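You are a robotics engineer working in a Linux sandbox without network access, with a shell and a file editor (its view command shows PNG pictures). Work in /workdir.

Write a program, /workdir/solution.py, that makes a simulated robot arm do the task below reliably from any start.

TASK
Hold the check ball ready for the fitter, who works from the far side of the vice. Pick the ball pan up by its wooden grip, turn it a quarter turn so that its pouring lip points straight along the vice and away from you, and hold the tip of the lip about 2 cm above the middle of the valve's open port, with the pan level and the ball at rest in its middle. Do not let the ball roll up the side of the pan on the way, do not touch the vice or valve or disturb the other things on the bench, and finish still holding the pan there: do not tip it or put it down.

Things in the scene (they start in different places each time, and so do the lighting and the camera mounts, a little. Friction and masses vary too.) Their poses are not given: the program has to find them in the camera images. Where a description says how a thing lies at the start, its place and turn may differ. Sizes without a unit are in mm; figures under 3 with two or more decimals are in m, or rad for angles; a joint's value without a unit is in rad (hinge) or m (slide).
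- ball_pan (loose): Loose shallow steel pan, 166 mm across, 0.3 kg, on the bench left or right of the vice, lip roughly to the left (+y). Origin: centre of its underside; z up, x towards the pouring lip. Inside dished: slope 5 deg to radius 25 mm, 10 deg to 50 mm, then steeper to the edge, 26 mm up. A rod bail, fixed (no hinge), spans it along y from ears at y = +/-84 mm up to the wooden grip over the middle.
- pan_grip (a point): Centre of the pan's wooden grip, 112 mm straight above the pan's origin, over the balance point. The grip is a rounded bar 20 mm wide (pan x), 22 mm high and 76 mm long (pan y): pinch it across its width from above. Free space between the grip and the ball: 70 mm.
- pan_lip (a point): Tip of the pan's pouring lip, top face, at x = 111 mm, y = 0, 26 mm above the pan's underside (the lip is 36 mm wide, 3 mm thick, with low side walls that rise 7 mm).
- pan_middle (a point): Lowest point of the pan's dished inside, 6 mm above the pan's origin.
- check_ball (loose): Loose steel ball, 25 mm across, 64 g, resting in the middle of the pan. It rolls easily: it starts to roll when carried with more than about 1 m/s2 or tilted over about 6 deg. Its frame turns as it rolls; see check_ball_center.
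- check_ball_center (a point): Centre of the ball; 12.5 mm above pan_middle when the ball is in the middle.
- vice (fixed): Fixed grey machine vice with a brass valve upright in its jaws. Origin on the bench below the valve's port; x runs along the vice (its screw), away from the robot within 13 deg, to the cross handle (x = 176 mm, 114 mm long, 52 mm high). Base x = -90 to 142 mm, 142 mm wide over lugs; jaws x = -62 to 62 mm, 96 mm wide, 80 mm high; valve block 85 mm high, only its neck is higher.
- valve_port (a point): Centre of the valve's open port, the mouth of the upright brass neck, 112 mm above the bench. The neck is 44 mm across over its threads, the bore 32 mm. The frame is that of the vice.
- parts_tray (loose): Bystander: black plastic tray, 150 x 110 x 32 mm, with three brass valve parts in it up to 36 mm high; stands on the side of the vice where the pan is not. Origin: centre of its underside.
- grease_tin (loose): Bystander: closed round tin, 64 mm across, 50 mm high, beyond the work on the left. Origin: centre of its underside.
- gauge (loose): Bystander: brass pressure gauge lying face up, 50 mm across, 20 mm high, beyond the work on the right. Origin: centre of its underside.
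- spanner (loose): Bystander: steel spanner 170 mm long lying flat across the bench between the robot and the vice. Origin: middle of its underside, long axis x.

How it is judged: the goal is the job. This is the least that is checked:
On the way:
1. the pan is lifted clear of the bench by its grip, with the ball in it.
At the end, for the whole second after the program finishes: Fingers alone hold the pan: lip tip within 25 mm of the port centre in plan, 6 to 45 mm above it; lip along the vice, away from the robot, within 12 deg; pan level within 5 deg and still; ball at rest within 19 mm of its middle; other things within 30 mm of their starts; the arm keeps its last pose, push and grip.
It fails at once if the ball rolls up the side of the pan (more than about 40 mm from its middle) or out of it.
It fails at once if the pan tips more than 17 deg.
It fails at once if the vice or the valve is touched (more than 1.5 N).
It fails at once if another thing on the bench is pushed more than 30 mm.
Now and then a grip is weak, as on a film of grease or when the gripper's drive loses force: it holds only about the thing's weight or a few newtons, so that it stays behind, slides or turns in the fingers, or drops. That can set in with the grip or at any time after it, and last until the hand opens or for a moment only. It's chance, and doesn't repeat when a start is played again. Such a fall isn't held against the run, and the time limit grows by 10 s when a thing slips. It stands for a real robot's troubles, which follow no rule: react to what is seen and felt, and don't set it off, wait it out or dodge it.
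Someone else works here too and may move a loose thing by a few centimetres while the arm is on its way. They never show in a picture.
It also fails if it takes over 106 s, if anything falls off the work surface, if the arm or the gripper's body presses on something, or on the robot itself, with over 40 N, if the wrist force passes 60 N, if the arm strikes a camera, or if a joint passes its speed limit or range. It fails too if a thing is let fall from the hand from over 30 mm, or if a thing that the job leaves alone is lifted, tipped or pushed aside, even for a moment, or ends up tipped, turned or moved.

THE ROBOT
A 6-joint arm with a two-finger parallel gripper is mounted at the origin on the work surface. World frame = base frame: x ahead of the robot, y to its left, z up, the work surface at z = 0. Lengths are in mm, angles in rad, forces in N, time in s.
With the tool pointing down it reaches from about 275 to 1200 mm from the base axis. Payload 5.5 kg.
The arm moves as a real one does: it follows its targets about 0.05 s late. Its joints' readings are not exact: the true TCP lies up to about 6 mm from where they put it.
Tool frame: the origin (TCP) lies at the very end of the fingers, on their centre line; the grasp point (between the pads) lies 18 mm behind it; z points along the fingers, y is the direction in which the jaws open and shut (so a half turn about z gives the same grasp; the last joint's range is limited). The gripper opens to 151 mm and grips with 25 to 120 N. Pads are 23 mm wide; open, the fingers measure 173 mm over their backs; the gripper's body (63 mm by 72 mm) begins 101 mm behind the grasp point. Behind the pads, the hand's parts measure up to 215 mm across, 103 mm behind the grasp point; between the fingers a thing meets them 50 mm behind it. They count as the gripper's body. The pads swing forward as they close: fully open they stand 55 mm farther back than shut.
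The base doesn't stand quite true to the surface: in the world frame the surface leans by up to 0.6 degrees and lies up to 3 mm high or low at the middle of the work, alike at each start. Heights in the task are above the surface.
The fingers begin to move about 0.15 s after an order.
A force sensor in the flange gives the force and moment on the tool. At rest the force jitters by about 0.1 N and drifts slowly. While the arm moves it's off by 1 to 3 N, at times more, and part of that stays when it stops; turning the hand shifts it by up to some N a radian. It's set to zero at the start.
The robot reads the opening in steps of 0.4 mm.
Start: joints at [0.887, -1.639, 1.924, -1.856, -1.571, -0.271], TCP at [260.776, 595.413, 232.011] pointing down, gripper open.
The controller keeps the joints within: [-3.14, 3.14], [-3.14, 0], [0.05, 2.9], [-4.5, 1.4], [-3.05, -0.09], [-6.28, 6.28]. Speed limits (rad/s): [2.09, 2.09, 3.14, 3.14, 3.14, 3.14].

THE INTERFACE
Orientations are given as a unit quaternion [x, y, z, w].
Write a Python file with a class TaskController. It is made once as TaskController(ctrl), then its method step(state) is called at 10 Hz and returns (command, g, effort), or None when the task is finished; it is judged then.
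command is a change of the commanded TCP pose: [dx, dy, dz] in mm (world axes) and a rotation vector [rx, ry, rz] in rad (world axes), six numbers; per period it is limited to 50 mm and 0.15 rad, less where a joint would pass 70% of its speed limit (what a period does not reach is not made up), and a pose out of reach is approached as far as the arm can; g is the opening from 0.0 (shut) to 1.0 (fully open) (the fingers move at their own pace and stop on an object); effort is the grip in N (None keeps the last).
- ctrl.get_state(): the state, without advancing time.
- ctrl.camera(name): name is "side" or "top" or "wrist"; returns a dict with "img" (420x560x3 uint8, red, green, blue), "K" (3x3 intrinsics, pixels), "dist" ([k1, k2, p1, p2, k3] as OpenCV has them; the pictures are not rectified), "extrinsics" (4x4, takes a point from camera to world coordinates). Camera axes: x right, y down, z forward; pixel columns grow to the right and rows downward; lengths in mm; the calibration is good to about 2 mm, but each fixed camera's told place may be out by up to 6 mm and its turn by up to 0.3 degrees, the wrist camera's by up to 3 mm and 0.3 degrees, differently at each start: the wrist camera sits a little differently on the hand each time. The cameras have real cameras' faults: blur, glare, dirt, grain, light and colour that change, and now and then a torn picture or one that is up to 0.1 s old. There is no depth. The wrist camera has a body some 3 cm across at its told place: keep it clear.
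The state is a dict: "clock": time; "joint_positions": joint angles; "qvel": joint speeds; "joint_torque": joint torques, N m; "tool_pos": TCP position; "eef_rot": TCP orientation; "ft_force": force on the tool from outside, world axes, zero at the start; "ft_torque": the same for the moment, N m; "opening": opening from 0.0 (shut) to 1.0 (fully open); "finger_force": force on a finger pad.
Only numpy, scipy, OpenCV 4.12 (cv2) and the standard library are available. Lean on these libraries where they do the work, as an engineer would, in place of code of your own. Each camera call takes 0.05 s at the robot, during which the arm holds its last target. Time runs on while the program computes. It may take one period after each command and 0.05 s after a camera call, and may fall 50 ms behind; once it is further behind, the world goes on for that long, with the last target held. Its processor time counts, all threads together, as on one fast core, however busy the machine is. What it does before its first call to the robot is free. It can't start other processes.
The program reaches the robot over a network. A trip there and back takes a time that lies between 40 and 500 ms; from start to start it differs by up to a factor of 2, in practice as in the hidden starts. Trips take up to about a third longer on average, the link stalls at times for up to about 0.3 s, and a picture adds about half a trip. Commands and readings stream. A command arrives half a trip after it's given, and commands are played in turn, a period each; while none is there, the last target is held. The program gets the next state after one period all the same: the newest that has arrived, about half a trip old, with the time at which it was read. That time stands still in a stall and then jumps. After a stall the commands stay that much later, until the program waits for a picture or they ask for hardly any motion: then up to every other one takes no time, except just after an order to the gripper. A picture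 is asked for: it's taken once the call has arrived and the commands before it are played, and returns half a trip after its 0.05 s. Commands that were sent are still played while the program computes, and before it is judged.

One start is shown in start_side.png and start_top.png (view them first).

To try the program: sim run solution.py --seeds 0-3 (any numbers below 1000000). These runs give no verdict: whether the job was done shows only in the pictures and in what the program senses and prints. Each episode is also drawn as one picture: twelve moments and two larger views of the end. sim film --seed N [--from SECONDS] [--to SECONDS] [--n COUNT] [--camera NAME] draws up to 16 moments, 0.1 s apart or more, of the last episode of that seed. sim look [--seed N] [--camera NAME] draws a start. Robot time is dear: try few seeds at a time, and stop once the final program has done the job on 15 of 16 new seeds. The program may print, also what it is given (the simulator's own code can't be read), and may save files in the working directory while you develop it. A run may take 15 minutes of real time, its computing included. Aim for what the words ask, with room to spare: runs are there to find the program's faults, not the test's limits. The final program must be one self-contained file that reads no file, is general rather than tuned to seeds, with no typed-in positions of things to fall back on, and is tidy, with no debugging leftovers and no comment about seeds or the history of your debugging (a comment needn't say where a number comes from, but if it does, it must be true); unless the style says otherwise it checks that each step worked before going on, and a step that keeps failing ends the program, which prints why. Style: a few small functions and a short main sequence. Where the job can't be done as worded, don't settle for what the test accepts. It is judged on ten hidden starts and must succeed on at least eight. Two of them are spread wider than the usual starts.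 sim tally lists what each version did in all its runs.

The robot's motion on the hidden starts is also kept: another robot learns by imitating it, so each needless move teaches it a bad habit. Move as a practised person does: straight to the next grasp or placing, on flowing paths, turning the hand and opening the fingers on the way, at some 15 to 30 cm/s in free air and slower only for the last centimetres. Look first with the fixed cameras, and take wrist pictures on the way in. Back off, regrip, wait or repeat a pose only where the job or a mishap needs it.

View /workdir/start_side.png

View /workdir/start_top.png

```bash
cd /workdir; ls -la; sim --help; sim run --help; sim look --help; sim film --help; nproc; python3 -V
```

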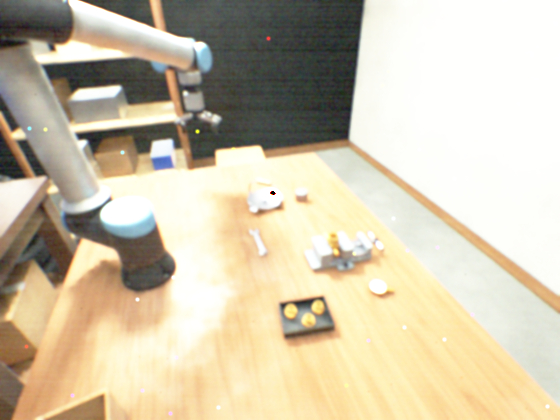

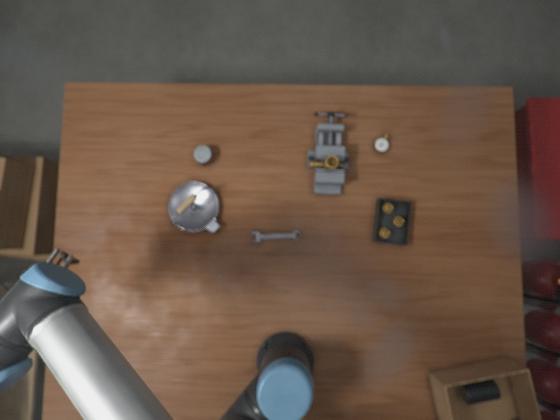

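```text
total 536
drwxr-xr-x  3 agent agent   4096 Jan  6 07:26 .
drwxr-xr-x 23 root  root    4096 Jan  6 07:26 ..
drwxr-xr-x  2 agent agent   4096 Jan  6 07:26 pics
-rw-r--r--  1 agent agent 247917 Jan  1  1970 start_side.png
-rw-r--r--  1 agent agent 286048 Jan  1  1970 start_top.png
usage: sim [-h] {run,look,film,tally} ...

positional arguments:
  {run,look,film,tally}

options:
  -h, --help            show this help message and exit
usage: sim run [-h] [--seeds SEEDS] [--film] program

positional arguments:
  program

options:
  -h, --help     show this help message and exit
  --seeds SEEDS
  --film
usage: sim look [-h] [--seed SEED] [--camera CAMERA]

options:
  -h, --help       show this help message and exit
  --seed SEED
  --camera CAMERA
usage: sim film [-h] [--seed SEED] [--from START] [--to STOP] [--n N]
                [--camera CAMERA]

options:
  -h, --help       show this help message and exit
  --seed SEED
  --from START
  --to STOP
  --n N
  --camera CAMERA
4
Python 3.13.15
```

```bash
cd /workdir; for s in 0 1 2 3 4 5; do sim look --seed $s --camera top; done; sim look --seed 0 --camera wrist; sim look --seed 0; ls pics; sim tally
```

```text
picture: /workdir/pics/look_1.png
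picture: /workdir/pics/look_2.png
picture: /workdir/pics/look_3.png
picture: /workdir/pics/look_4.png
picture: /workdir/pics/look_5.png
picture: /workdir/pics/look_6.png
picture: /workdir/pics/look_7.png
picture: /workdir/pics/look_8.png
look_1.png
look_2.png
look_3.png
look_4.png
look_5.png
look_6.png
look_7.png
look_8.png
no runs yet
```

```bash
cd /workdir; python3 -c "
import cv2,numpy as np
ims=[cv2.imread(f'pics/look_{i}.png') for i in range(1,9)]
print([i.shape for i in ims])
cv2.imwrite('m.png',np.vstack([np.hstack(ims[0:3]),np.hstack(ims[3:6])]))
"
```

View /workdir/m.png

View /workdir/pics/look_7.png

View /workdir/pics/look_8.png

```text
[(420, 560, 3), (420, 560, 3), (420, 560, 3), (420, 560, 3), (420, 560, 3), (420, 560, 3), (420, 560, 3), (420, 560, 3)]
```

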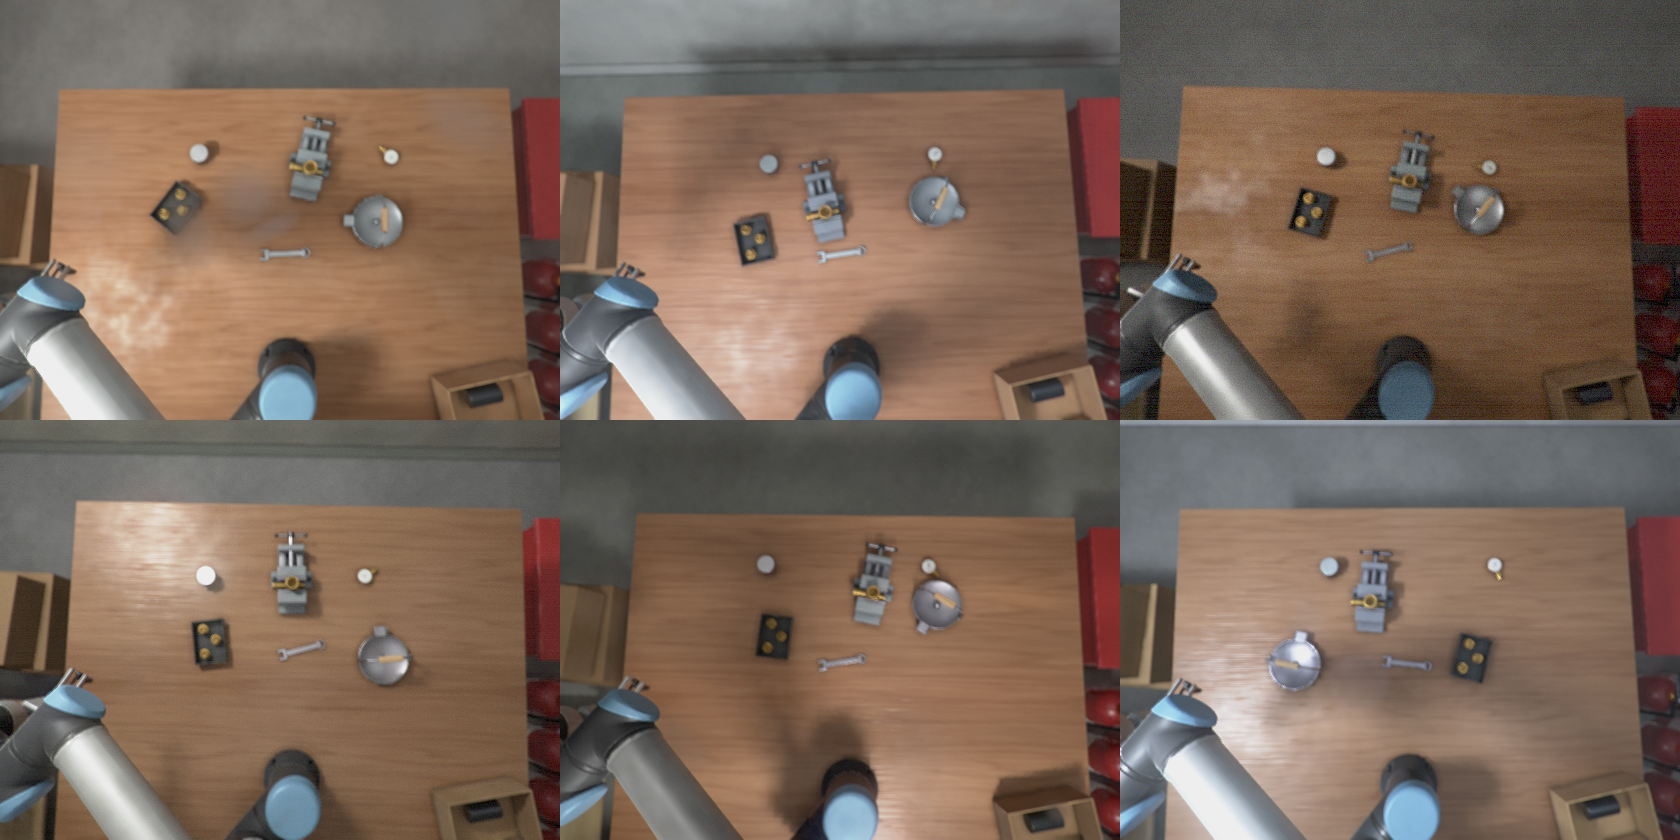

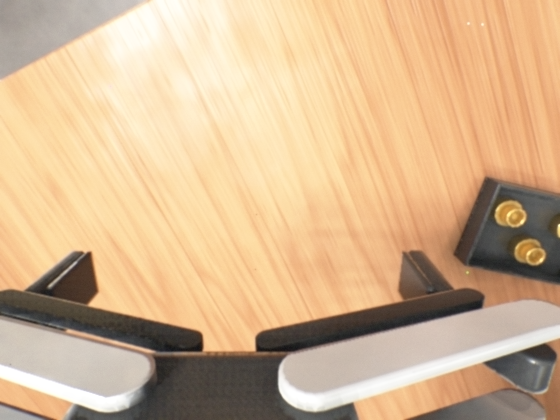

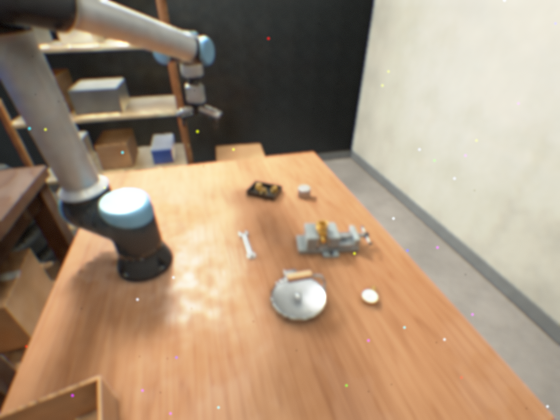

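```bash
cd /workdir; mkdir -p data; cat > probe.py <<'E'
import numpy as np, pickle, time, os, glob
np.set_printoptions(precision=3, suppress=True, linewidth=150)
class TaskController:
    def __init__(s, ctrl):
        s.c=ctrl
    def step(s, st):
        print(st)
        out={'st':st}
        for n in ['top','side','wrist']:
            out[n]=s.c.camera(n); print(n, s.c.get_state()['clock'], {k:v for k,v in out[n].items() if k!='img'})
        pickle.dump(out,open(f'/workdir/data/p_{len(glob.glob("/workdir/data/p_*"))}.pk','wb'))
        return None
E
sim run probe.py --seeds 0-0; ls data pics
```

```text
seed 0: ran (2.72 s)
  peaks (forces smoothed over 0.04 s; joint_speed as a share of its limit): {'wrist_N': 0.03, 'joint_speed': 0.0}
  printed:
    {'clock': 0.0, 'joint_positions': array([ 0.887, -1.639,  1.924, -1.856, -1.571, -0.271]), 'qvel': array([ 0.   , -0.   , -0.002, -0.001, -0.002, -0.   ]), 'joint_torque': array([  0.158, -40.271, -47.176,  -4.528,   0.006,   0.004]), 'tool_pos': array([260.775, 595.412, 232.01 ]), 'eef_rot': array([0.837, 0.547, 0.   , 0.   ]), 'ft_force': array([0., 0., 0.]), 'ft_torque': array([-0.   , -0.001,  0.   ]), 'finger_force': 0.0, 'opening': 0.9990450928381962}
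    top 0.325 {'K': array([[358.797,   0.   , 279.5  ],
           [  0.   , 358.797, 209.5  ],
           [  0.   ,   0.   ,   1.   ]]), 'dist': array([0., 0., 0., 0., 0.]), 'extrinsics': array([[  -0.007,   -0.995,    0.097,  406.034],
           [  -1.   ,    0.007,   -0.005,   27.61 ],
           [   0.005,   -0.097,   -0.995, 1228.945],
           [   0.   ,    0.   ,    0.   ,    1.   ]])}
    side 0.8 {'K': array([[291.75,   0.  , 282.  ],
           [  0.  , 291.75, 217.  ],
           [  0.  ,   0.  ,   1.  ]]), 'dist': array([-0.032,  0.   ,  0.   ,  0.   ,  0.   ]), 'extrinsics': array([[   0.961,   -0.152,    0.23 ,  256.951],
           [  -0.275,   -0.562,    0.78 , -865.994],
           [   0.011,   -0.813,   -0.582,  756.224],
           [   0.   ,    0.   ,    0.   ,    1.   ]])}
    wrist 1.25 {'K': array([[378.35 ,   0.   , 280.375],
           [  0.   , 378.175, 209.85 ],
           [  0.   ,   0.   ,   1.   ]]), 'dist': array([-0.028,  0.018,  0.   ,  0.   ,  0.   ]), 'extrinsics': array([[  0.916,  -0.378,  -0.131, 311.172],
           [ -0.4  ,  -0.866,  -0.3  , 669.766],
           [  0.   ,   0.328,  -0.945, 456.283],
           [  0.   ,   0.   ,   0.   ,   1.   ]])}
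1 run
data:
p_0.pk

pics:
look_1.png
look_2.png
look_3.png
look_4.png
look_5.png
look_6.png
look_7.png
look_8.png
```

```bash
cd /workdir; mkdir -p looks; time (for s in $(seq 0 47); do p=$(sim look --seed $s --camera top | awk '{print $2}'); mv $p looks/top_$s.png; done); python3 -c "
import cv2,numpy as np
ims=[cv2.imread(f'looks/top_{i}.png')[70:330,100:480] for i in range(6,48)]
cv2.imwrite('m.png',np.vstack([np.hstack(ims[i*5:i*5+5]) for i in range(4)]))
cv2.imwrite('m2.png',np.vstack([np.hstack(ims[i*5:i*5+5]) for i in range(4,8)]))
"
```

View /workdir/m.png

View /workdir/m2.png

```text

real	3m30.708s
user	0m2.573s
sys	0m0.749s
```

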